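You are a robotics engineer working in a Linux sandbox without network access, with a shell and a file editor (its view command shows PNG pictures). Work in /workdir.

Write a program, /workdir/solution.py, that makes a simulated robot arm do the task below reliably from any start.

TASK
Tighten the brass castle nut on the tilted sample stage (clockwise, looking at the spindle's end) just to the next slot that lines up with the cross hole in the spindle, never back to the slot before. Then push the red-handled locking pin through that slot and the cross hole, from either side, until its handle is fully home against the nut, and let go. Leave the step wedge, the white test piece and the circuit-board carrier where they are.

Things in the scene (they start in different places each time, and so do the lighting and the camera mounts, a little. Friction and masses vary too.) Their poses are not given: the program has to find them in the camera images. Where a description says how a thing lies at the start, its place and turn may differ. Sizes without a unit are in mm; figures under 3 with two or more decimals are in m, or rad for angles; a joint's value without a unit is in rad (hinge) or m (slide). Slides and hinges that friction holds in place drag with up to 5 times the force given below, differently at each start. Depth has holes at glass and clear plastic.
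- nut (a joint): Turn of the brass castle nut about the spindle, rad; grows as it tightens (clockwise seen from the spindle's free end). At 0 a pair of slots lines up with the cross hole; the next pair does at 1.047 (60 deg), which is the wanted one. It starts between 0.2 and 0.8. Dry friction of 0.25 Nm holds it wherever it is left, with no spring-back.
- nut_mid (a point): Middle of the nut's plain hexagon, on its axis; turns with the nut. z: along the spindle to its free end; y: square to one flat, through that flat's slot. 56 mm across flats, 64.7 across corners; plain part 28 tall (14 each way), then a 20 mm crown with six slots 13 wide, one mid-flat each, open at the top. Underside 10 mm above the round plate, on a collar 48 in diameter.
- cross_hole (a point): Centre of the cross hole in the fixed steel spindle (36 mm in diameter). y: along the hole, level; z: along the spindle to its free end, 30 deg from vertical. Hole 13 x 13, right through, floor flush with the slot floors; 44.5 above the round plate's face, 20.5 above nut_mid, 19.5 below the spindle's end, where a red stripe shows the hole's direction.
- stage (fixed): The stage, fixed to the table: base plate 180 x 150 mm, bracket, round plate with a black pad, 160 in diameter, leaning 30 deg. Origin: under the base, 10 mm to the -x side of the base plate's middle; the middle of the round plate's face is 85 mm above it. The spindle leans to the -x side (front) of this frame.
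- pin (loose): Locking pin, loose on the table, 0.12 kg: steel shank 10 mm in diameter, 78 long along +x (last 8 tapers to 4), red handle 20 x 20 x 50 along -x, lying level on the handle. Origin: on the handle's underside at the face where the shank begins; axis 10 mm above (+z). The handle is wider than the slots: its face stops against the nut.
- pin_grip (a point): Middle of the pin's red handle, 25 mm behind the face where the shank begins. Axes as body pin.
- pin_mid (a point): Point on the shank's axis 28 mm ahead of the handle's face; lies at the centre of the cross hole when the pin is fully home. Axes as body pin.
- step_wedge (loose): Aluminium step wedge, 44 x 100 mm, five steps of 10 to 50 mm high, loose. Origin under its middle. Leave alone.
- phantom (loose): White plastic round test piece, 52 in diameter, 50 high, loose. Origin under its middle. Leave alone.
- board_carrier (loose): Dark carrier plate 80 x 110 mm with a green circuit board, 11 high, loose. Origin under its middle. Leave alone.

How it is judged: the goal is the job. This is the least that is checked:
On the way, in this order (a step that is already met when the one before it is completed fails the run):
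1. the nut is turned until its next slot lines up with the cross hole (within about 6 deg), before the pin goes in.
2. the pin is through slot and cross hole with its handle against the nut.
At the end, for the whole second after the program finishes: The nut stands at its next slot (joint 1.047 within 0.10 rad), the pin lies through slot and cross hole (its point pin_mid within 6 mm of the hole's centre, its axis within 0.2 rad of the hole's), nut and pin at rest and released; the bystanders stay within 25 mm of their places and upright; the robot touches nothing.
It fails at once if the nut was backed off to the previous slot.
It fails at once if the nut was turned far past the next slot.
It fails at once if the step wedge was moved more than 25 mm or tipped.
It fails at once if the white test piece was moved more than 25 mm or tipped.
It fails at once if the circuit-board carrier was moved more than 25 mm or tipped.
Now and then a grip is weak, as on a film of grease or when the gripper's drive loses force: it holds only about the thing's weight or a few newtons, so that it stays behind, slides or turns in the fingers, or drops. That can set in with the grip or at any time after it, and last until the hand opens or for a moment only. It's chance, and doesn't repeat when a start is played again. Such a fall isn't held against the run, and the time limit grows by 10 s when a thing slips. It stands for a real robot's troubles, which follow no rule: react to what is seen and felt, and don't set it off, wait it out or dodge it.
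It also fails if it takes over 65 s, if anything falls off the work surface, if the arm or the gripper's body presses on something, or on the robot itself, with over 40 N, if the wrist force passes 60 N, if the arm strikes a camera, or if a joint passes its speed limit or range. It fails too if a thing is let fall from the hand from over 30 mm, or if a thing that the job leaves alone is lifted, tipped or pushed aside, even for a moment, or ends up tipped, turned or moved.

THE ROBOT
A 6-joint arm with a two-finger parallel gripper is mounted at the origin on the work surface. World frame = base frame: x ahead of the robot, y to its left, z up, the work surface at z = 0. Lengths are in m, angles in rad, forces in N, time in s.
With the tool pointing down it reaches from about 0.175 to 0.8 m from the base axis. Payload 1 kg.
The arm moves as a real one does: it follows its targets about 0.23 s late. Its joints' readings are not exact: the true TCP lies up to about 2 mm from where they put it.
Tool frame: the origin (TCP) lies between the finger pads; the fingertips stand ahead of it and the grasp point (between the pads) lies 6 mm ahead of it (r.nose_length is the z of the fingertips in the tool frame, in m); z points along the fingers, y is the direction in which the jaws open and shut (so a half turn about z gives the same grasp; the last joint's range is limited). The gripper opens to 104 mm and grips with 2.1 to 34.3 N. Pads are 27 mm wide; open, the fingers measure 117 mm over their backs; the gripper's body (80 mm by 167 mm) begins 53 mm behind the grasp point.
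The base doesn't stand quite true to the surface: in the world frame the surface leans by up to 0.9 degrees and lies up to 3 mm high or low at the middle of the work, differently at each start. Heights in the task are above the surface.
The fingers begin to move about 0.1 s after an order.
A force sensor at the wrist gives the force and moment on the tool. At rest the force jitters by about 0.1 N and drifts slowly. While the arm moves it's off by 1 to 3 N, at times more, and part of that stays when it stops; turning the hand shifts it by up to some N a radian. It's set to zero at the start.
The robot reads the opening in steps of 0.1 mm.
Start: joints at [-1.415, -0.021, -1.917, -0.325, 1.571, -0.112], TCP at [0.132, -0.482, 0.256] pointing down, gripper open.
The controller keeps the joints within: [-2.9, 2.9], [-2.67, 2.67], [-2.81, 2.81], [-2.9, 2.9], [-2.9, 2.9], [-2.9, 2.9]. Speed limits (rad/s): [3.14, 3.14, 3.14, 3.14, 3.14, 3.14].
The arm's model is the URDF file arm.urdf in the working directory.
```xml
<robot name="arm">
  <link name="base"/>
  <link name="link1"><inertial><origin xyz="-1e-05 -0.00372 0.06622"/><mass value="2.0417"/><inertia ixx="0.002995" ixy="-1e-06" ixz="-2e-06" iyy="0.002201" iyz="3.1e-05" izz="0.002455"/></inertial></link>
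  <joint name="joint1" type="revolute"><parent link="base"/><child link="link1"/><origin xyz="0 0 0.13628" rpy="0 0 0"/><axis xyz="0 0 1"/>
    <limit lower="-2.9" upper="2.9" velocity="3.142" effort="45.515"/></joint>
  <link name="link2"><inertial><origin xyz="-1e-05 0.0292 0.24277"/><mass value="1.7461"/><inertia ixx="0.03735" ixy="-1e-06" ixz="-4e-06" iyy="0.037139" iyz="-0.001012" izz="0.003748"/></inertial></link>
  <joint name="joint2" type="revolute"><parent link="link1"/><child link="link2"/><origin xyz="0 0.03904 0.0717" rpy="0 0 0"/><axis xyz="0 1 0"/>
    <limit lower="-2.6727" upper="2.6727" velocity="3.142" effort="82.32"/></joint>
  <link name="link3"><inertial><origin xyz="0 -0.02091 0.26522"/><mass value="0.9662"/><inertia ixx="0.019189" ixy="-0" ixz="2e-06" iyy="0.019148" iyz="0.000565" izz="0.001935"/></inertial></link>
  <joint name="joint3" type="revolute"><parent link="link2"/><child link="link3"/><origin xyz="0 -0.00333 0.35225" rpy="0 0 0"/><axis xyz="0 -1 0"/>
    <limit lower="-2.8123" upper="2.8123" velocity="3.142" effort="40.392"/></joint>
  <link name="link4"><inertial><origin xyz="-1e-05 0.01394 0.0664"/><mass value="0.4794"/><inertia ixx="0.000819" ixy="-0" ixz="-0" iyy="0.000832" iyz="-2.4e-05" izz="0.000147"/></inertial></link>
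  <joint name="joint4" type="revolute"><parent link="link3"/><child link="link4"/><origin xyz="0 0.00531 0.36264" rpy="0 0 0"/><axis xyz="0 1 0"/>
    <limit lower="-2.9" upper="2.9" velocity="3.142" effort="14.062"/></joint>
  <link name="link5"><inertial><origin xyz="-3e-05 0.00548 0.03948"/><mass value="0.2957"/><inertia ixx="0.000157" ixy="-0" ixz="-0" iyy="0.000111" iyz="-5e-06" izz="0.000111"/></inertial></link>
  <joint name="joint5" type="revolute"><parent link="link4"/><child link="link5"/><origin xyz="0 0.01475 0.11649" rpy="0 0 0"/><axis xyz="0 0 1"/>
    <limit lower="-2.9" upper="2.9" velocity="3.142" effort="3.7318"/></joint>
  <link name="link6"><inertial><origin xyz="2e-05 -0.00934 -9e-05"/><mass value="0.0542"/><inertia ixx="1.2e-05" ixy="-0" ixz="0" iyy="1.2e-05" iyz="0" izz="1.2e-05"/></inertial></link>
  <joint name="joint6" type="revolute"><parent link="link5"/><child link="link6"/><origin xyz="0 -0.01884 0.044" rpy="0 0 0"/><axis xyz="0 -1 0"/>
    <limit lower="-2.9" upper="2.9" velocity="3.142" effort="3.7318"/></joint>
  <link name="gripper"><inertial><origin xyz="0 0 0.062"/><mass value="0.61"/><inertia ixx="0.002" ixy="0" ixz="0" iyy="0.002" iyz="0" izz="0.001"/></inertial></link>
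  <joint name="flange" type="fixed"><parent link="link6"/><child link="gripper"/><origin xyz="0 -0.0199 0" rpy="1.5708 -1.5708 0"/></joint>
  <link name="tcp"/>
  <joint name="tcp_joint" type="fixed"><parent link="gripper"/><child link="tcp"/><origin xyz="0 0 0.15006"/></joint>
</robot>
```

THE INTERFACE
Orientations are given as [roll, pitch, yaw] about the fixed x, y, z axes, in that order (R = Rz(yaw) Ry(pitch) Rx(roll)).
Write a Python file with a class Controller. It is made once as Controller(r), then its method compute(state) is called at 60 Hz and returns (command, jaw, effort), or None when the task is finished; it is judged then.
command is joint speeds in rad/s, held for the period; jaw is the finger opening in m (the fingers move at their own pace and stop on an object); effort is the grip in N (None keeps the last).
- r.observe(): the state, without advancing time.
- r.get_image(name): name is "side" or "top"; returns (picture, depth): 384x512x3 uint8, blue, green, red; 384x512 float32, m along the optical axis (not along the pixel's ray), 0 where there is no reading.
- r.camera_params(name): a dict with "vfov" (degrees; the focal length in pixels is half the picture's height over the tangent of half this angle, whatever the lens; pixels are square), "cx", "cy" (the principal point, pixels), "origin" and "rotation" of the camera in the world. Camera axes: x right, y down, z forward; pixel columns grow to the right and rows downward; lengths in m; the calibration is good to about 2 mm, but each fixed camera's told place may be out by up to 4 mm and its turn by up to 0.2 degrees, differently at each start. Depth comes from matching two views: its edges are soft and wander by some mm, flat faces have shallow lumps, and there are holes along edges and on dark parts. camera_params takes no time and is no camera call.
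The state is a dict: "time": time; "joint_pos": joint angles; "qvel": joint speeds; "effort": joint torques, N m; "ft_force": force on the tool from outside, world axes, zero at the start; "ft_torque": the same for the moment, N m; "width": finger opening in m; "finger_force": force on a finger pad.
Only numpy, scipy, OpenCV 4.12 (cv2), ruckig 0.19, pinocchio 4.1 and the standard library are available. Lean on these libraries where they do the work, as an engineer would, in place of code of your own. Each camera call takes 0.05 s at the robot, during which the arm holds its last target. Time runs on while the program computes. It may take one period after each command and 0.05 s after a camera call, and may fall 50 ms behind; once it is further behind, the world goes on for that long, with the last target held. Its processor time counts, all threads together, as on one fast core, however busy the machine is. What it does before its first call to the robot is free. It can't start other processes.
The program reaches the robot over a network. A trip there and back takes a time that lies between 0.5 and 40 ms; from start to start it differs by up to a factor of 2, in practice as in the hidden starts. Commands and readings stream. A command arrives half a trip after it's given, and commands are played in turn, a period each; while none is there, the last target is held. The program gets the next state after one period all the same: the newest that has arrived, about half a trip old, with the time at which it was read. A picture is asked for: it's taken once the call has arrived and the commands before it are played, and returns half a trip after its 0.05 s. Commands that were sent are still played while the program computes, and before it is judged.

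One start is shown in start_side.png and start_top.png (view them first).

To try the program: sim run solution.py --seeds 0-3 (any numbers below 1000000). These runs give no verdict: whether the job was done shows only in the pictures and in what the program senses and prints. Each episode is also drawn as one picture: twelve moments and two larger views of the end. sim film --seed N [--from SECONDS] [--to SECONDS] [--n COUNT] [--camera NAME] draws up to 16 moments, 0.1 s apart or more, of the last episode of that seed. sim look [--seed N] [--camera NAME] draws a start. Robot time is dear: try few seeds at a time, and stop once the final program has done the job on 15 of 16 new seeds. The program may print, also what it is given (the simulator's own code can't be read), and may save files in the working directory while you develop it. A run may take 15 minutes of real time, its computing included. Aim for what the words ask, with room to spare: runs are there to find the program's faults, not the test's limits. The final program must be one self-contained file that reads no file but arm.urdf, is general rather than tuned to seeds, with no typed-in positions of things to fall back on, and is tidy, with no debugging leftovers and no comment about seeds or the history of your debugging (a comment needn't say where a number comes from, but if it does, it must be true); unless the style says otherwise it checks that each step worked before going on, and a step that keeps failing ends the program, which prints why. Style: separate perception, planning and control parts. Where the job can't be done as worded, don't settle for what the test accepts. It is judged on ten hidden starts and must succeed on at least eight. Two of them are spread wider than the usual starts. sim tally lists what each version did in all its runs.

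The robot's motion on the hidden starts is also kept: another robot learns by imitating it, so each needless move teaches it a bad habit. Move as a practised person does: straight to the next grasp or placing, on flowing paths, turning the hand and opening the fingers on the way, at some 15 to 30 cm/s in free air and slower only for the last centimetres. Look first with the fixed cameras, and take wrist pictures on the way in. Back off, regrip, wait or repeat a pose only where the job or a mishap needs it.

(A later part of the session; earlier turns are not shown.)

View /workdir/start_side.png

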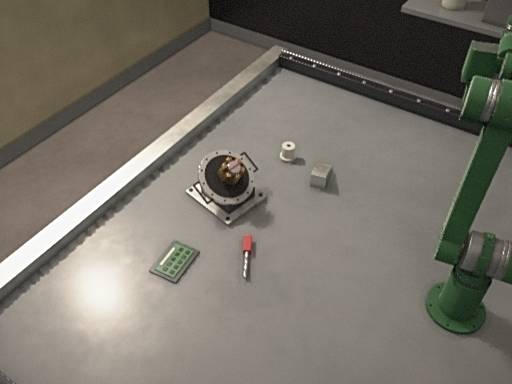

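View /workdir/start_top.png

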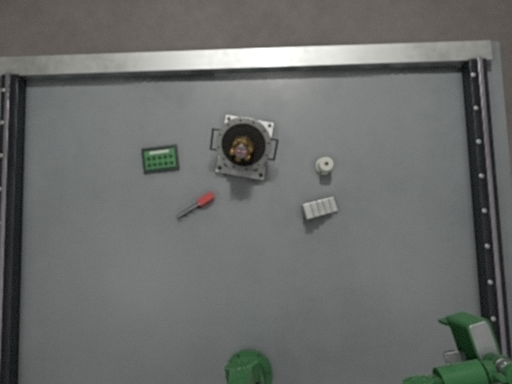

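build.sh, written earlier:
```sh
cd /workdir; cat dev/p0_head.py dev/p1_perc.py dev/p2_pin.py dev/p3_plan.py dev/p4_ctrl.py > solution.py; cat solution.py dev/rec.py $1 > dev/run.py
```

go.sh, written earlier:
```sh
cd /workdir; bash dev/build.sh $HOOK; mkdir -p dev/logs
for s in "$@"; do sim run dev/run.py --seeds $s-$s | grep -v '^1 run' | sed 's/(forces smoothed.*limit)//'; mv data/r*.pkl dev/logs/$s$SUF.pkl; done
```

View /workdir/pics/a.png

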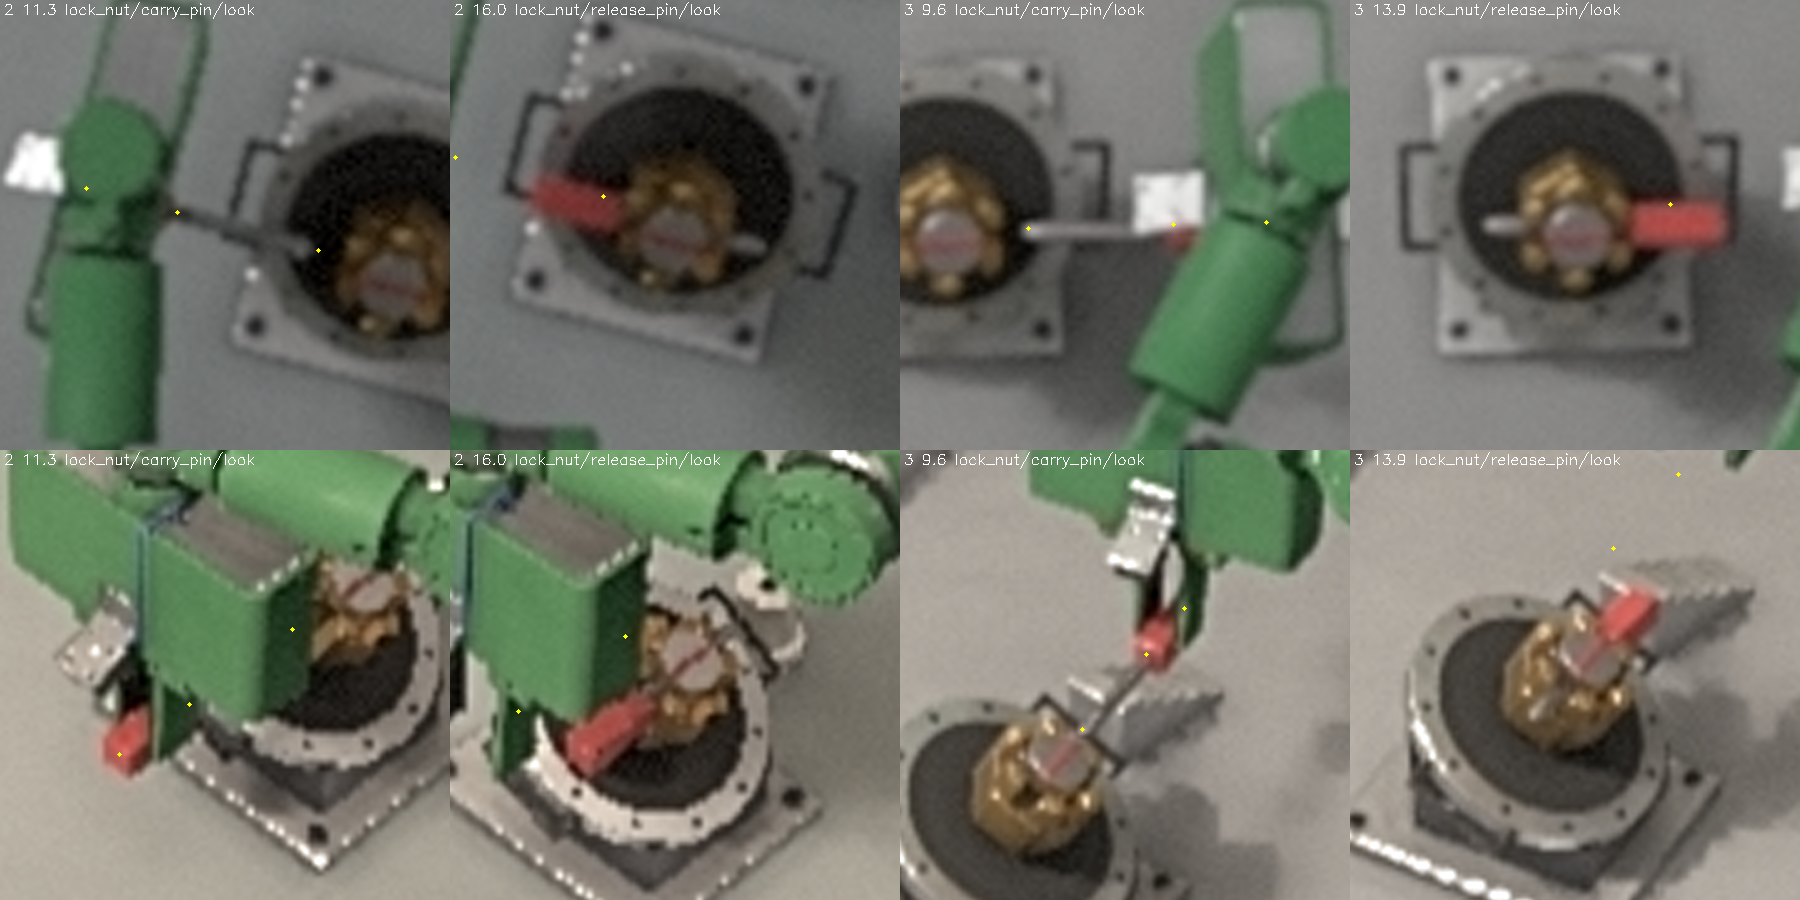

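```bash
cd /workdir; cat > dev/t5.py <<'E'
import pickle,sys
sys.path[:0]=['.','dev'];from solution import *
np.set_printoptions(precision=0,suppress=True,linewidth=220)
for s in sys.argv[1:]:
    D=pickle.load(open('dev/logs/%s.pkl'%s,'rb'))
    for n,tag,pose,f,c,st,t,g in D['im']:
        if 'carry' not in tag:continue
        C=Camera.__new__(Camera);C.__dict__=c;pin=Grip(**g['grip']).pin(pose);v=View(C,*f)
        side=np.cross(EZ,pin.axis);P=pin.centre+pin.axis*np.arange(.02,.11,.005)[:,None]+side*np.array([-.009,-.003,0,.003,.009])[:,None,None]
        d=cv2.remap(v.depth,C.project(P).astype('f4'),None,cv2.INTER_NEAREST);e=(P-C.origin)@C.rotation[:,2]
        print(s,n);print(np.where(d>0,(d-e)*1e3,np.nan))
E
python3 dev/t5.py 2 3
cat > dev/mc.py <<'E'
import sys,time
sys.path[:0]=['.'];import solution as S;from solution import *
K=Kinematics()
for half in (.04,.028):
  S.HAND_BOXES[0,:,0]=-half,half
  rng=np.random.default_rng(0);R=[];T=[]
  while len(R)<300:
    st=Stage(np.r_[rng.uniform(.46,.67),rng.uniform(-.14,.14),.085],np.eye(3),rng.uniform(-.35,.35))
    a=rng.uniform(-4,4);p=Pin(np.r_[rng.uniform(.36,.63),rng.choice([-1,1])*rng.uniform(.17,.33),.01],np.r_[np.cos(a),np.sin(a),0])
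    P=Planner(K,st,np.zeros((0,3)))
    if np.linalg.norm((p.centre-st.centre)[:2])<.13 or P.pin_room(p)<.015:continue
    g=nut_grip(st,SLOT_PITCH);t=time.process_time();c=P.insertion_grip(g,p)
    R.append('%d'%np.degrees(c[0].lean).round() if c else 'clear' if P.clearing_move(g,p) else 'none');T.append(time.process_time()-t)
  print(half,dict(zip(*np.unique(R,return_counts=True))),max(T))
E
OMP_NUM_THREADS=1 python3 dev/mc.py
```

```text
2 top
[[ nan  nan 105.  99. 112.  95.  98.  nan  nan  nan  nan  61.  63.  52.  nan  nan  nan  65.]
 [ nan  25.  nan  50.  55.  47.  40.  nan  nan  nan  nan  25.  nan  23.  nan  nan  nan  59.]
 [ nan  14.  41.  37.  40.  38.  32.  nan  nan  nan  nan  26.  20.  19.  16.  24.  nan  50.]
 [ nan  12.  35.  40.  34.  37.  36.  42.  nan  nan  nan  nan  nan  21.  nan  25.  39.  53.]
 [ -8.  nan  nan  nan  nan  nan  nan  71.  nan  nan  71.  53.  49.  42.  49.  47.  53.  55.]]
2 side
[[  33.   nan   nan   nan   nan -125. -136. -140. -152. -158. -160. -158. -162. -165. -153. -155. -146.   nan]
 [ -21.   -3.  -18.   nan  -98. -115. -129. -145. -150. -159. -167. -168. -170. -169. -171. -170. -162. -151.]
 [ -31.   nan  -49.   nan -107. -119. -130. -137. -145. -160. -169. -170. -174. -174. -172. -177. -175. -169.]
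 [ -32.  -35.  -49.   nan  -96. -115. -130. -138. -142. -158. -166. -171. -176. -179. -181. -177. -180. -181.]
 [ -44.  -54.  -64.  -86. -101. -118. -127. -137. -147. -155. -164. -172. -182. -184. -185. -188. -191. -188.]]
3 top
[[-84. -86. -84. -82. -59.  nan  nan  nan  nan  nan 105.  nan  53.  43.  44.  42.  48.  51.]
 [ nan  nan -60. -56. -43.  15.  nan  nan  nan  nan  nan  nan  nan  22.  25.  nan  43.  51.]
 [ nan  nan  nan  nan  20.  34.  nan  23.  18.  23.  nan  25.  22.  19.  19.  19.  33.  48.]
 [  5.  30.  nan  68.  73.  nan  nan  nan  nan  21.  18.  18.  10.  15.  11.  15.  30.  44.]
 [ nan  91. 112. 123. 123. 123. 116.  nan  nan  63.  47.  nan  30.  24.  nan  nan  28.  40.]]
3 side
[[ 16.  nan  nan  nan  nan  nan 167. 152. 129. 124. 128. 131. 136. 147. 133. 114.  91.  54.]
 [  1.   9.  20.  31.  60.  83.  88.  79.  68.  66.  73.  83.  96. 115.  nan  nan  91.  64.]
 [  6.  15.  29.  32.  43.  55.  69.  68.  69.  57.  61.  69.  81.  nan  nan  nan  nan  78.]
 [ 27.  22.  31.  38.  68.  68.  65.  58.  55.  58.  59.  62.  65.  68.  nan  nan  nan  nan]
 [ nan  nan  nan  nan  nan  nan 116. 110.  96.  94. 108.  97.  87.  nan  nan  nan  nan  76.]]
0.04 {np.str_('-12'): np.int64(11), np.str_('0'): np.int64(275), np.str_('24'): np.int64(2), np.str_('clear'): np.int64(11), np.str_('none'): np.int64(1)} 0.04813686799999983
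0.028 {np.str_('-12'): np.int64(7), np.str_('0'): np.int64(280), np.str_('24'): np.int64(3), np.str_('clear'): np.int64(10)} 0.040681124999999874
```

```bash
cd /workdir; cat > dev/hk_probe.py <<'E'
def run(self):
    yield from self.survey()
    st,arm=self.stage,self.arm;B=st.base
    o=st.centre-EZ*.085
    p=hand_pose(o+B@[-.103,-.085,.088],st.up,-B[:,1]);arm.jaw=.01
    yield from arm.follow(self.planner.route(arm.target,p,.08),within=.001)
    arm.tare()
    for i in range(400):
        arm.target=moved(arm.target,B[:,1]*.015*DT);yield
        if np.linalg.norm(arm.force)>3:break
    print('contact',(arm.pose[:3]-o)@B*1e3,arm.force)
    yield from arm.recoil()
Job.run=run
E
HOOK=dev/hk_probe.py SUF=p bash dev/go.sh 3
```

```text
seed 3: ran (11.62 s, 0.08 s of it while the program computed)
  peaks : {'wrist_N': 1.14, 'joint_speed': 0.24}
  printed:
    contact [-102.77652385   11.56674087   88.04022709] [ 0.06491094 -0.21736969  0.24361875]
seed 3 drawn, picture: /workdir/pics/film_13_3.png
```

```bash
cd /workdir; cat > dev/hk_probe.py <<'E'
def run(self):
    yield from self.survey()
    st,arm=self.stage,self.arm;B=st.base
    o=st.centre-EZ*.085
    p=hand_pose(o+B@[-.103,-.075,.072],st.up,-B[:,1]);arm.jaw=.01
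    yield from arm.follow(self.planner.route(arm.target,p,.08),within=.001)
    for d in (B[:,1],-EZ):
        arm.tare()
        for i in range(260):
            arm.target=moved(arm.target,d*.015*DT);yield
            if np.linalg.norm(arm.force)>3:break
        print('contact',(arm.pose[:3]-o)@B*1e3,arm.force)
        self.look()
        yield from arm.recoil()
        p=hand_pose(o+B@[-.103,0,.092],st.up,-B[:,1])
        if d[2]>-.5:yield from arm.follow(lay_path(arm.target,[Leg(moved(arm.target,EZ*.02)),Leg(p)]),within=.001)
Job.run=run
E
HOOK=dev/hk_probe.py SUF=p bash dev/go.sh 3; python3 dev/ims.py 3p
```

View /workdir/pics/a.png

```text
seed 3: ran (12.7 s, 0.09 s of it while the program computed)
  peaks : {'wrist_N': 11.4, 'joint_speed': 0.24}
  printed:
    contact [-102.77893998  -13.44628639   72.03146377] [-0.01600194  0.00192669 -0.1177424 ]
    contact [-1.02777212e+02 -9.40254264e-02  7.21334510e+01] [-2.49804684  0.61754109  2.49869666]
seed 3 drawn, picture: /workdir/pics/film_14_3.png
```

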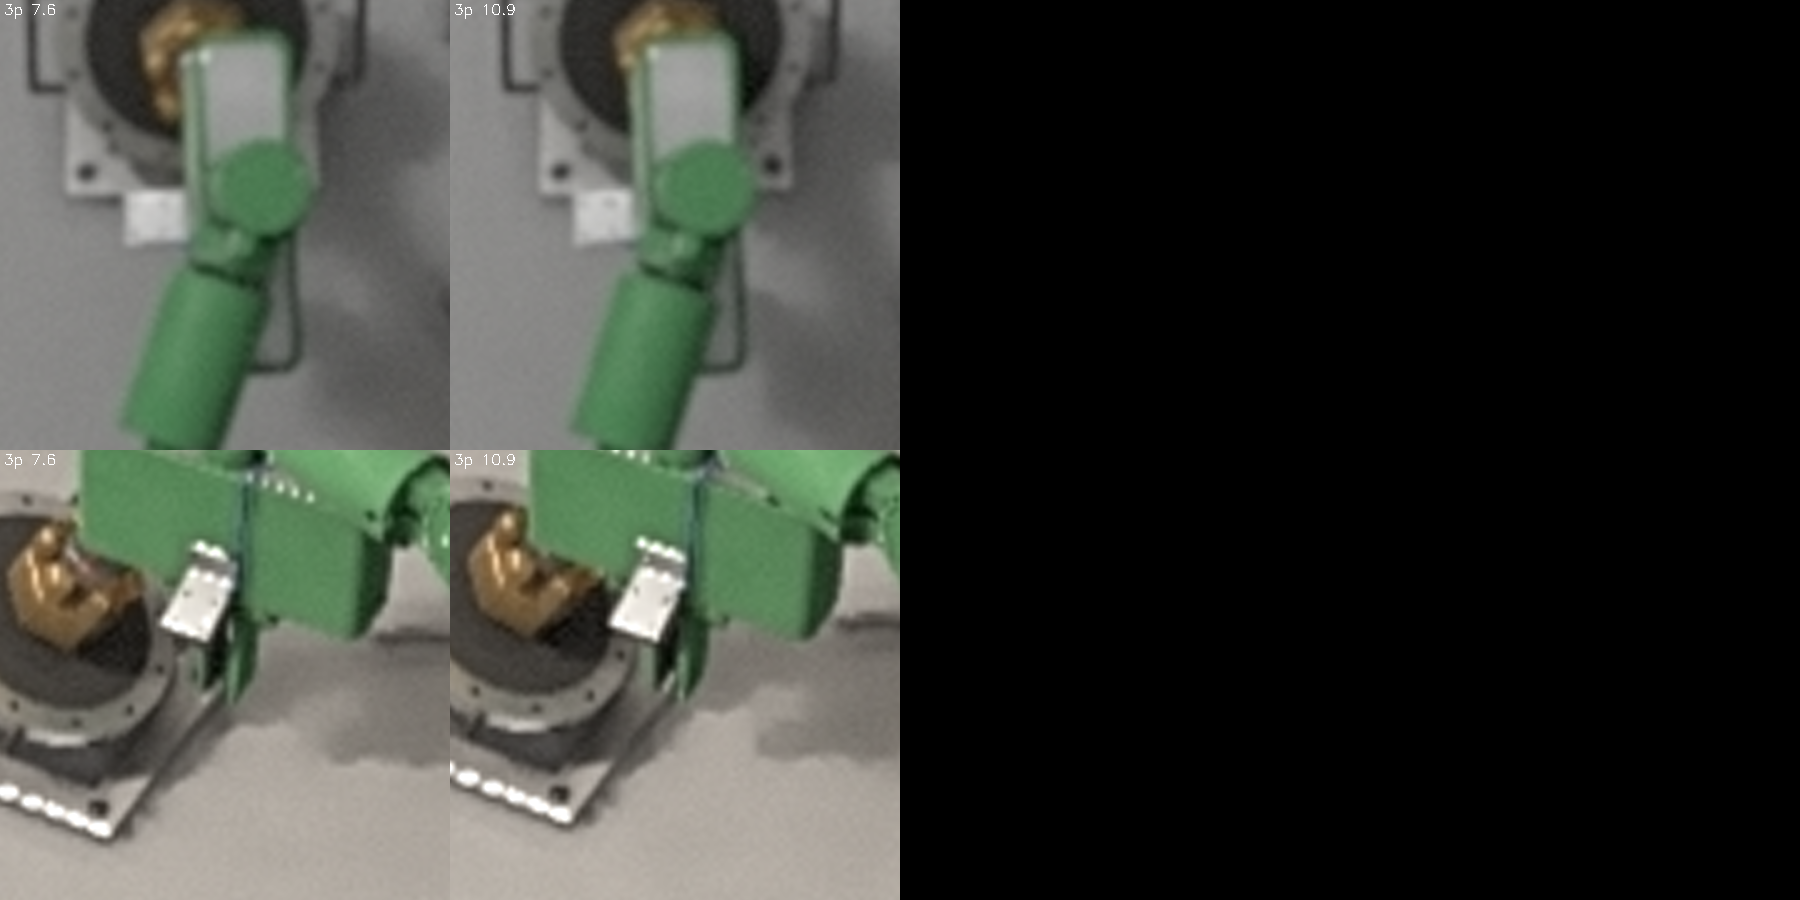

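```bash
cd /workdir; python3 - <<'E'
def sub(p,a,b,n=1):
    assert a in p,a
    return p.replace(a,b,n)
def cut(p,a,b,new):
    i=p.index(a);j=p.index(b,i) if b else len(p);return p[:i]+new+p[j:]
p=open('dev/p3_plan.py').read()
p=cut(p,"FINGER_REACH,","WRIST_RADIUS",'''FINGER_REACH, PAD_HALF_WIDTH = 0.011, 0.0135
HAND_BOXES = np.array([[[-0.028, -0.0835, -0.150], [0.028, 0.0835, -0.071]],
                       [[0.020, -0.018, -0.105], [0.062, 0.018, -0.053]],
                       [[-0.030, -0.030, -0.225], [0.030, 0.030, -0.150]]])
FINGER_BOXES = np.array([[[-PAD_HALF_WIDTH, -0.007, -0.015], [PAD_HALF_WIDTH, 0.007, FINGER_REACH]],
                         [[-0.015, -0.014, -0.053], [0.015, 0.014, -0.015]],
                         [[-0.020, -0.025, -0.075], [0.020, 0.025, -0.053]]])
''')
p=cut(p,"        half = opening / 2 + FINGER","        offsets =","        fingers = FINGER_BOXES + np.array([-EY, EY]) * opening / 2\n")
p=sub(p,"[HAND_BOXES, [fingers]]","[HAND_BOXES, fingers]")
p=sub(p,'''def moved(''','''def hand_corners(pose):
    """World corners of each of the boxes of the hand's body."""
    return [pose[:3] + grid(*box.T) @ hand_rotation(pose).T for box in HAND_BOXES]


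def moved(''')
p=sub(p,'''def move_time''','''def nut_slack(width):
    """How far the nut is turned out of square in the jaws when they are this far apart."""
    angles = np.linspace(0, SLOT_PITCH / 2, 31)
    pad_edge_on_flat = (NUT_FLATS + 2 * PAD_HALF_WIDTH * np.sin(angles)) / np.cos(angles)
    corner_on_pad = 2 * NUT_RADIUS * np.cos(SLOT_PITCH / 2 - angles)
    return np.interp(width - 0.0001, np.minimum(pad_edge_on_flat, corner_on_pad), angles)


def move_time''')
p=sub(p,"    def route(self",'''    def way_down(self, pose, pin):
        """Where to come from when laying the pin down: from over its tip if there is room,
        so that a drooping shank is dragged level instead of being driven into the table."""
        slant = unit(EZ + 0.55 * pin.axis)
        clear = all(self.hand_room(moved(pose, slant * way), HANDLE_WIDTH) > 0.006
                    for way in np.linspace(0.02, 0.16, 8))
        return slant if clear else EZ

    def route(self''')
open('dev/p3_plan.py','w').write(p)

p=open('dev/p2_pin.py').read()
p=cut(p,"def outline","def red_blob",'''def depth_inside(camera, corners, pixels):
    """How far each pixel lies inside the outline of a convex body, in pixels."""
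    flat = camera.project(corners)
    hull = flat[cv2.convexHull(flat.astype(np.float32), returnPoints=False).ravel()]
    edges = np.roll(hull, -1, axis=0) - hull
    inward = edges[:, ::-1] * [-1, 1] / np.linalg.norm(edges, axis=1)[:, None]
    return (inward @ pixels.T - (hull * inward).sum(axis=1)[:, None]).min(axis=0)


def handle_corners(pin, up):
    return pin.centre + HANDLE_CORNERS @ pin.frame(up).T


def nut_corners(stage):
    angles = np.linspace(0, 2 * np.pi, 12, endpoint=False)
    ring = NUT_RADIUS * np.c_[np.cos(angles), np.sin(angles)] @ stage.plate[:, :2].T
    return np.vstack([stage.on_spindle(height) + ring for height in (0.010, SPINDLE_HEIGHT)])


class RedPatch:
    """The pixels round the handle in one view: the share of red in each, and which of them
    are open to sight, not being covered by the arm, something nearer or one of the `blinds`."""

    def __init__(self, view, point, blinds=()):
        camera = self.camera = view.camera
        pixels = camera.project(point).round().astype(int) + grid(*[np.arange(-20, 21)] * 2)
        self.pixels = np.clip(pixels, 0, [511, 383])
        red = view.red[self.pixels[:, 1], self.pixels[:, 0]]
        beyond = meet_plane(camera.origin, camera.rays(self.pixels), point, camera.rotation[:, 2])
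        covered = cv2.dilate(view.hidden(beyond.reshape(41, 41, 3)).astype(np.uint8), None).ravel() > 0
        for corners in blinds:
            covered |= depth_inside(camera, corners, self.pixels) > -0.5
        is_red = red > RED_LEVEL
        self.open = ~covered
        self.area = (is_red & self.open).sum()
        self.share = np.clip(red / (np.percentile(red[is_red], 60) if self.area else 1), 0, 1)

    def errors(self, corners):
        cover = 0.5 + 0.5 * np.tanh(0.8 * depth_inside(self.camera, corners, self.pixels))
        return (cover - self.share) * self.open

    def shows_whole(self, corners):
        """Whether the handle is in open sight and red where these corners put it."""
        inside = depth_inside(self.camera, corners, self.pixels)
        return self.open[inside > 0].mean() > 0.9 and self.share[inside > 0.5].mean() > 0.7


def handle_slide(views, stage, pin, hand=()):
    """How far the handle is ahead of where `pin` has it; None if it is not on that line."""
    patches = [RedPatch(view, pin.centre, [nut_corners(stage), *hand]) for view in views]
    corners, frame = handle_corners(pin, stage.up), pin.frame(stage.up)

    def misfit(shift):
        return sum(np.sum(patch.errors(corners + frame @ shift) ** 2) for patch in patches)

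    shift = min(grid(np.arange(-0.036, 0.016, 0.003), [0], [0]), key=misfit)
    shift = min(shift + grid(np.arange(-0.003, 0.0031, 0.001), *[[-0.0015, 0, 0.0015]] * 2), key=misfit)
    area = sum(patch.area for patch in patches)
    if globals().get("VERBOSE"): print("slide", (shift * 1e3).round(1), [p.area for p in patches], round(misfit(shift) / max(area, 1), 3))
    return shift[0] if area >= 10 and misfit(shift) < 0.3 * area + 3 else None


''')
p=sub(p,"        return np.concatenate([patch.errors(pin, stage.up) for patch in patches] + [expected])","        corners = handle_corners(pin, stage.up)\n        return np.concatenate([patch.errors(corners) for patch in patches] + [expected])")
p=sub(p,"patch.shows_whole(pin, stage.up)","patch.shows_whole(handle_corners(pin, stage.up))")
p=sub(p,"    patches = [patch for patch in (RedPatch(view, rough) for view in views) if patch.area >= 15]\n","    patches = [RedPatch(view, rough, [nut_corners(stage)] if on_table else []) for view in views]\n    patches = [patch for patch in patches if patch.area >= 15]\n    if not patches:\n        return None\n")
p=sub(p,"    keep = (solid","    solid = cv2.dilate(solid, np.ones((5, 5)))\n    keep = (solid")
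p=sub(p,"smooth[pixels][keep]\n","np.maximum(smooth[pixels][keep], 0.006)\n")
p=sub(p,"pin.distance(points) < 0.026) & (heights < 0.028)","pin.distance(points) < 0.030) & (heights < 0.028)")
open('dev/p2_pin.py','w').write(p)
p=open('dev/p1_perc.py').read()
p=sub(p,"RED_LEVEL = 0.3\n","RED_LEVEL = 0.3\nHANDLE_CORNERS = grid(*[(-0.5, 0.5)] * 3) * [HANDLE_LENGTH, HANDLE_WIDTH, HANDLE_WIDTH]\n")
open('dev/p1_perc.py','w').write(p)

p=open('dev/p4_ctrl.py').read()
p=sub(p,'''share played."""
        self.tare()
''','''share played;
        if it returns True the hand stops short, and the result is False."""
''')
p=sub(p,"    def close(self):",'''    def ease_off(self):
        """Bring the target back to where the hand is, so that it no longer presses."""
        start, goal = self.target, np.r_[self.pose[:3], self.target[3:]]
        for share in np.r_[np.linspace(0.25, 1, 4), np.ones(4)]:
            self.target = start + (goal - start) * share
            yield

    def rest(self):
        for _ in range(40):
            yield
            if self.speed < 0.02:
                return

    def close(self):''')
p=sub(p,"        self.centring = []\n        self.shift","        self.held = None\n        self.centring = []\n        self.shift")
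p=cut(p,"        lead = 0.0\n","    def stop_turning",'''        way, lead = np.sign(start[5] - lined_up), 0.0
        for step in range(len(yaws) + 120):
            slack = nut_slack(arm.width)
            nut_yaw = arm.pose[5] + way * slack
            self.nut_angle = SLOT_PITCH - (nut_yaw - lined_up)
            if slack > 0.17 and step > 20:
                yield from self.stop_turning()
                raise Mishap("the nut pried the fingers apart")
            if slack < 0.02:
                self.centring.append((arm.pose[:3], hand_rotation(arm.pose)[:, 1]))
            if step >= len(yaws) and abs(nut_yaw - lined_up) < 0.008:
                return
            # Lead by as much as the nut trails the hand's targets under the load.
            lead += 0.1 * (np.clip(nut_yaw - arm.expected[5], -0.25, 0.25) - lead)
            arm.target = moved(arm.target, arm.give())
            arm.target[5] = yaws[min(step, len(yaws) - 1)] - lead
            yield
        if abs(nut_yaw - lined_up) > 0.025:
            raise Mishap("the nut did not get to the slot")

''')
p=cut(p,"    def lock_nut","    def side_entered",'''    def lock_nut(self):
        if self.held:
            yield from self.put_pin_back()
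        if abs(self.nut_angle - SLOT_PITCH) > NUT_TOLERANCE:
            yield from self.tighten_nut()
        if self.pin is None:
            yield from self.seek_pin()
        side = self.side_entered(self.pin)
        if side:
            way = 1 if hand_rotation(self.arm.target)[:, 0] @ self.pin.axis > 0 else -1
            out = abs((self.pin.centre - self.stage.centre) @ self.stage.plate[:, 1])
            grip = yield from self.take_pin(table_grip(0.0, 0.0, way), pin_in_line(self.stage, side, out))
        else:
            grip, side = yield from self.choose_grip()
            grip = yield from self.take_pin(grip, self.pin)
            yield from self.carry_pin(grip, side)
        yield from self.insert_pin(grip, side)
        yield from self.release_pin(side)

''')
p=sub(p,"COLLISION_FORCE = 20.0\n","COLLISION_FORCE = 20.0\nNUT_TOLERANCE = 0.085\nSLIDE_TOLERANCE = 0.006\nHOME_TOLERANCE = 0.003\n")
p=sub(p,"""            self.pin = find_pin(self.look(), self.stage)
            if self.pin:""","""            yield from arm.rest()
            self.pin = find_pin(self.look(), self.stage)
            if self.pin:""")
p=cut(p,"            _, place = yield","            choice = planner.insertion_grip(arm.target, self.pin, needed=0.002)",'''            grip = yield from self.take_pin(grip, self.pin)
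            yield from arm.move(moved(arm.target, shift), 0.15)
            self.pin, slide = grip.pin(arm.pose), self.slide_in_hand(self.look(), grip)
            self.held = None
            yield from arm.open(PIN_OPENING)
            if slide is None or abs(slide) > SLIDE_TOLERANCE:
                yield from self.seek_pin()
''')
p=sub(p,"Returns the grip as it turned out, and the pin's place.","Returns the grip as it turned out.")
p=sub(p,"                return taken, pin\n","                self.held = taken\n                return taken\n")
p=sub(p,"        self.pin = None\n        path","        self.pin = None\n        if self.stage.height(pin.centre) < HANDLE_WIDTH:\n            self.rest_place = pin\n        path")
p=sub(p,"        self.held = None\n        self.centring","        self.held = self.rest_place = None\n        self.centring")
p=cut(p,"    def carry_pin","class Controller",'''    def slide_in_hand(self, views, grip):
        return handle_slide(views, self.stage, grip.pin(self.arm.pose), hand_corners(self.arm.pose))

    def carry_pin(self, grip, side):
        """Bring the pin in front of the slot, and see that pin and nut are still as they should be."""
        arm = self.arm
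        ready = grip.pose(pin_in_line(self.stage, side, STAND_OFF), self.stage.up)
        if not (yield from arm.follow(self.planner.route(arm.target, ready, HANDLE_WIDTH, grip), self.pin_lost)):
            raise Mishap("the pin slipped out of the fingers")
        views = self.look()
        yield
        slide, angle = self.slide_in_hand(views, grip), find_nut_angle(views, self.stage)
        if globals().get("VERBOSE"): print("nut seen", angle and np.degrees(wrap(angle, SLOT_PITCH)).round(1))
        if slide is None or abs(slide) > SLIDE_TOLERANCE:
            raise Mishap("the pin has moved in the fingers")
        if angle is not None and abs(wrap(angle, SLOT_PITCH)) > NUT_TOLERANCE:
            self.nut_angle = SLOT_PITCH + wrap(angle, SLOT_PITCH)
            raise Mishap("the nut is not at the slot")

    def put_pin_back(self):
        """Lay the pin down where it lay, if it is still in the fingers."""
        arm, grip = self.arm, self.held

        def slacken_at_table(_):
            if self.stage.height(arm.pose[:3]) < 0.035:
                arm.effort = 6.0

        def is_empty(_=None):
            return arm.width < 0.004

        if not is_empty():
            pose = self.rest_grip.pose(self.rest_place, self.stage.up)
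            down = self.planner.way_down(pose, self.rest_place)
            over = moved(pose, down * 0.11 / down[2])
            path = self.planner.route(arm.target, over, HANDLE_WIDTH, grip, EZ, down)
            if (yield from arm.follow(path, is_empty, within=0.03)):
                try:
                    yield from arm.move(pose, 0.09, watch=slacken_at_table)
                except Mishap:
                    pass  # The pin has met the table early; it can be let go there.
        self.held = None
        yield from arm.open(PIN_OPENING)

    def insert_pin(self, grip, side):
        """Get the pin so far in that it may be let go, which normally means right home."""
        arm = self.arm
        home = grip.pose(pin_in_line(self.stage, side, HOME_DISTANCE), self.stage.up)
        inward = -side * self.stage.plate[:, 1]
        arm.tare()
        for _ in range(5):
            stalled = yield from self.push_pin(home, inward)
            left = (home - arm.pose)[:3] @ inward
            if globals().get("VERBOSE"): print("pushed", stalled, ((arm.pose-home)[:3] @ self.stage.plate * 1e3).round(1), arm.force.round(1))
            if stalled and abs(left) < 0.005:
                return
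            yield from arm.ease_off()
            slide = self.slide_in_hand(self.look(), grip)
            if slide is not None and left - slide < 0.030 and (stalled or left < 0 or abs(slide) > SLIDE_TOLERANCE):
                return
            slipped = slide is None or abs(slide) > SLIDE_TOLERANCE or self.pin_lost()
            if stalled or slipped:
                yield from arm.move(moved(arm.target, -inward * (SHANK_LENGTH + 0.010 - left)), 0.08)
            if slipped:
                raise Mishap("the pin has moved in the fingers")
            if stalled:
                # A tip that stops at the nut's flat is too low; one that gets to the spindle, too high.
                rise = 0.0035 if left > SHANK_LENGTH - 0.005 else -0.0035
                yield from arm.move(moved(arm.target, self.stage.plate[:, 2] * rise), within=0.001)
        yield from arm.move(moved(home, -inward * (SHANK_LENGTH + 0.010)), 0.08)
        raise Mishap("the pin does not go in")

    def push_pin(self, home, inward):
        """Push along the hole, yielding sideways. Returns True when the hand has stalled, and
        False when it drags on against a load, passes home or loses the pin."""
        arm = self.arm
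        marks = [0.0, 0.012, SHANK_LENGTH - 0.026, SHANK_LENGTH - 0.018, SHANK_LENGTH + 0.002, SHANK_LENGTH + 0.008]
        speeds = [0.02, 0.08, 0.08, 0.035, 0.035, 0.06]
        speed, dragged, stalled = 0.0, 0.0, 0
        for _ in range(360):
            left, push = (home - arm.pose)[:3] @ inward, -arm.force @ inward
            at_home = left < 0.005
            limit = 10.0 if at_home else 16.0
            wanted = np.interp((home - arm.target)[:3] @ inward, marks, speeds)
            wanted *= np.clip(1 - max(push - 1.5, 0) / limit, -1, 1)
            speed += np.clip(wanted - speed, -0.02, 0.008)
            sideways = arm.give(0.0006, 1.0)
            arm.target = moved(arm.target, inward * (speed * DT - sideways @ inward) + sideways)
            stalled = stalled + 1 if push > limit / 2 and arm.speed < 0.005 else 0
            dragged += arm.speed * DT * (push > 1.5 and left > 0.010)
            if stalled > (3 if at_home else 30):
                return True
            if dragged > 0.012 or left < -0.013 or self.pin_lost():
                return False
            yield
        return True

    def release_pin(self, side):
        """Let go, draw back out of the cameras' way and see that the handle is against the nut."""
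        arm = self.arm
        yield from arm.ease_off()
        self.held = None
        yield from arm.open(PIN_OPENING)
        yield from arm.move(moved(arm.target, self.stage.plate[:, 1] * side * 0.11 + EZ * 0.06), within=0.01)
        slide = handle_slide(self.look(), self.stage, pin_in_line(self.stage, side, HOME_DISTANCE), hand_corners(arm.pose))
        if slide is None:
            raise Mishap("the pin is not in the hole")
        if slide < -HOME_TOLERANCE:
            self.pin = pin_in_line(self.stage, side, HOME_DISTANCE - slide)
            raise Mishap("the pin is not fully home")


''')
p=p.replace("            pose = self.rest_grip.pose(self.rest_place, self.stage.up)\n            down = self.planner.way_down(pose, self.rest_place)","            pose, place = self.rest_place\n            down = self.planner.way_down(pose, place)")
p=sub(p,"self.rest_place = pin\n","self.rest_place = grip.pose(pin, up), pin\n")
open('dev/p4_ctrl.py','w').write(p)
E
sed -i '1a VERBOSE=1' dev/rec.py; bash dev/build.sh; sed -i 's/for half in (.04,.028)/for half in (.028,)/' dev/mc.py; OMP_NUM_THREADS=1 python3 dev/mc.py;OMP_NUM_THREADS=1 python3 dev/t4.py | cut -c1-220;  bash dev/go.sh 0 4 6 110; python3 dev/ims.py 0 4 6 110
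```

View /workdir/pics/a.png

```text
0.028 {np.str_('-12'): np.int64(5), np.str_('0'): np.int64(289), np.str_('12'): np.int64(1), np.str_('24'): np.int64(1), np.str_('clear'): np.int64(4)} 0.03478825299999988
0 Pin(centre=array([ 0.56 , -0.218,  0.008]), axis=array([-0.935, -0.355, -0.003])) 0.26857995099117654 1551 None [-0.135  0.412 -2.319 -1.676  1.501  2.236]
1 Pin(centre=array([ 0.426, -0.185,  0.011]), axis=array([ 0.927,  0.374, -0.012])) 0.49454780301078416 1533 (Grip(ahead=np.float64(0.0), above=np.float64(0.0055), lean=np.float64(0.0), way=-1), -1) [-0.063  0.461 -2.193
189 129 124 [0.073 0.022 0.018 0.004 0.005 0.005 0.008]
2 Pin(centre=array([0.402, 0.308, 0.015]), axis=array([0.912, 0.409, 0.01 ])) 0.5100824288876777 1472 None [-0.347  0.314 -2.52  -1.786  1.634  2.01 ]
3 Pin(centre=array([ 0.371, -0.298,  0.01 ]), axis=array([0.811, 0.585, 0.014])) 0.7776843260899144 1438 (Grip(ahead=np.float64(0.0), above=np.float64(0.0055), lean=np.float64(0.0), way=-1), -1) [-0.301  0.488 -2.16  -1.
170 133 117 [0.068 0.017 0.019 0.004 0.005 0.005 0.007]
4 Pin(centre=array([0.558, 0.203, 0.007]), axis=array([ 0.519,  0.855, -0.007])) 0.6033680192776865 1499 (Grip(ahead=np.float64(0.0), above=np.float64(0.0055), lean=np.float64(0.0), way=-1), -1) [ 0.016  0.535 -2.079 -1.
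195 109 137 [0.064 0.015 0.018 0.004 0.005 0.006 0.011]
5 Pin(centre=array([ 0.483, -0.183,  0.007]), axis=array([ 1.   ,  0.017, -0.   ])) 0.3616332022533218 1548 (Grip(ahead=np.float64(0.0), above=np.float64(0.0055), lean=np.float64(0.0), way=-1), -1) [-0.23   0.589 -1.978 
180 113 123 [0.064 0.017 0.018 0.004 0.005 0.006 0.009]
6 Pin(centre=array([0.458, 0.245, 0.01 ]), axis=array([-0.339,  0.941,  0.004])) 0.26784536459041214 1424 (Grip(ahead=np.float64(0.0), above=np.float64(0.0055), lean=np.float64(0.0), way=-1), -1) [ 0.058  0.449 -2.246 -1
193 115 141 [0.065 0.015 0.018 0.004 0.005 0.006 0.011]
7 Pin(centre=array([ 0.499, -0.233,  0.009]), axis=array([ 0.819, -0.574, -0.001])) 0.3083113329335117 1480 (Grip(ahead=np.float64(0.0), above=np.float64(0.0055), lean=np.float64(0.0), way=1), -1) [ 0.139  0.542 -2.046 -
206 153 144 [0.064 0.017 0.019 0.004 0.005 0.005 0.009]
seed 0: ran (22.24 s, 0.07 s of it while the program computed)
  peaks : {'wrist_N': 21.95, 'joint_speed': 0.39}
  printed:
    slide [ 0.  -1.5  1.5] [np.int64(34), np.int64(106)] 0.024
    fitting the pin: the hand bumped into something
    slide [4.  1.5 1.5] [np.int64(0), np.int64(62)] 0.303
    nut seen -0.9
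    pushed True [-0. -2.  1.] [ 2.8  9.3 -1. ]
    slide [-2.  -1.5 -1.5] [np.int64(144), np.int64(148)] 0.102
seed 0 drawn, picture: /workdir/pics/film_15_0.png
seed 4: ran (71.01 s, 0.51 s of it while the program computed)
  peaks : {'wrist_N': 16.38, 'joint_speed': 0.49}
  printed:
    slide [-4.  -1.5  1.5] [np.int64(0), np.int64(4)] 10.669
    nut seen -0.6
    fitting the pin: the pin has moved in the fingers
    slide [-4.  -1.5  1.5] [np.int64(0), np.int64(2)] 21.381
    nut seen -0.6
    fitting the pin: the pin has moved in the fingers
    slide [-3.  -1.5  1.5] [np.int64(0), np.int64(7)] 5.604
    nut seen -0.5
    fitting the pin: the pin has moved in the fingers
    slide [-27.   -1.5   1.5] [np.int64(0), np.int64(0)] 8.965
    nut seen -0.7
    fitting the pin: the pin has moved in the fingers
    slide [-27.   -1.5   1.5] [np.int64(0), np.int64(0)] 8.662
    nut seen -0.7
    fitting the pin: the pin has moved in the fingers
    slide [-27.   -1.5   1.5] [np.int64(0), np.int64(0)] 9.001
    nut seen -0.8
    fitting the pin: the pin has moved in the fingers
    Stopped: fitting the pin failed 6 times, last because the pin has moved in the fingers
seed 4 drawn, picture: /workdir/pics/film_16_4.png
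seed 6: stopped at 65.00 s: out of time (65.0 s, 0.24 s of it while the program computed)
  peaks : {'wrist_N': 9.17, 'joint_speed': 0.52}
  printed:
    slide [-3.  -1.5  1.5] [np.int64(0), np.int64(65)] 0.573
    nut seen -0.3
    fitting the pin: the pin has moved in the fingers
    slide [-3.  -1.5  1.5] [np.int64(0), np.int64(70)] 0.519
    nut seen -0.3
    fitting the pin: the pin has moved in the fingers
    slide [-3.  -1.5  1.5] [np.int64(0), np.int64(66)] 0.597
    nut seen -0.3
    fitting the pin: the pin has moved in the fingers
    slide [-3.  -1.5  1.5] [np.int64(0), np.int64(62)] 0.548
    nut seen -0.3
    fitting the pin: the pin has moved in the fingers
    slide [-2.  -1.5  1.5] [np.int64(0), np.int64(62)] 0.57
    nut seen -0.3
    fitting the pin: the pin has moved in the fingers
seed 6 drawn, picture: /workdir/pics/film_17_6.png
seed 110: stopped at 65.00 s: out of time (65.0 s, 0.23 s of it while the program computed)
  peaks : {'wrist_N': 10.49, 'joint_speed': 0.57}
  printed:
    slide [ 4.  -1.5  0. ] [np.int64(0), np.int64(1)] 0.967
    slide [-5.  -1.5  1.5] [np.int64(1), np.int64(51)] 0.685
    nut seen -0.0
    fitting the pin: the pin has moved in the fingers
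    slide [-6.  -1.5  1.5] [np.int64(2), np.int64(47)] 0.713
    nut seen -0.1
    fitting the pin: the pin has moved in the fingers
    slide [-9.  -1.5  1.5] [np.int64(0), np.int64(51)] 0.6
    nut seen -0.2
    fitting the pin: the pin has moved in the fingers
    slide [-8.  -1.5  1.5] [np.int64(0), np.int64(52)] 0.564
    nut seen -0.1
    fitting the pin: the pin has moved in the fingers
    slide [-4.  -1.5  1.5] [np.int64(1), np.int64(51)] 0.693
    nut seen -0.1
    fitting the pin: the pin has moved in the fingers
seed 110 drawn, picture: /workdir/pics/film_18_110.png
mv: target 'dev/logs/4.pkl': No such file or directory
mv: target 'dev/logs/6.pkl': No such file or directory
mv: target 'dev/logs/110.pkl': No such file or directory
Traceback (most recent call last):
  File "/workdir/dev/ims.py", line 5, in <module>
    D=pickle.load(open('dev/logs/%s.pkl'%s,'rb'));I=D['im']
                  ~~~~^^^^^^^^^^^^^^^^^^^^^^^^^^
FileNotFoundError: [Errno 2] No such file or directory: 'dev/logs/4.pkl'
```

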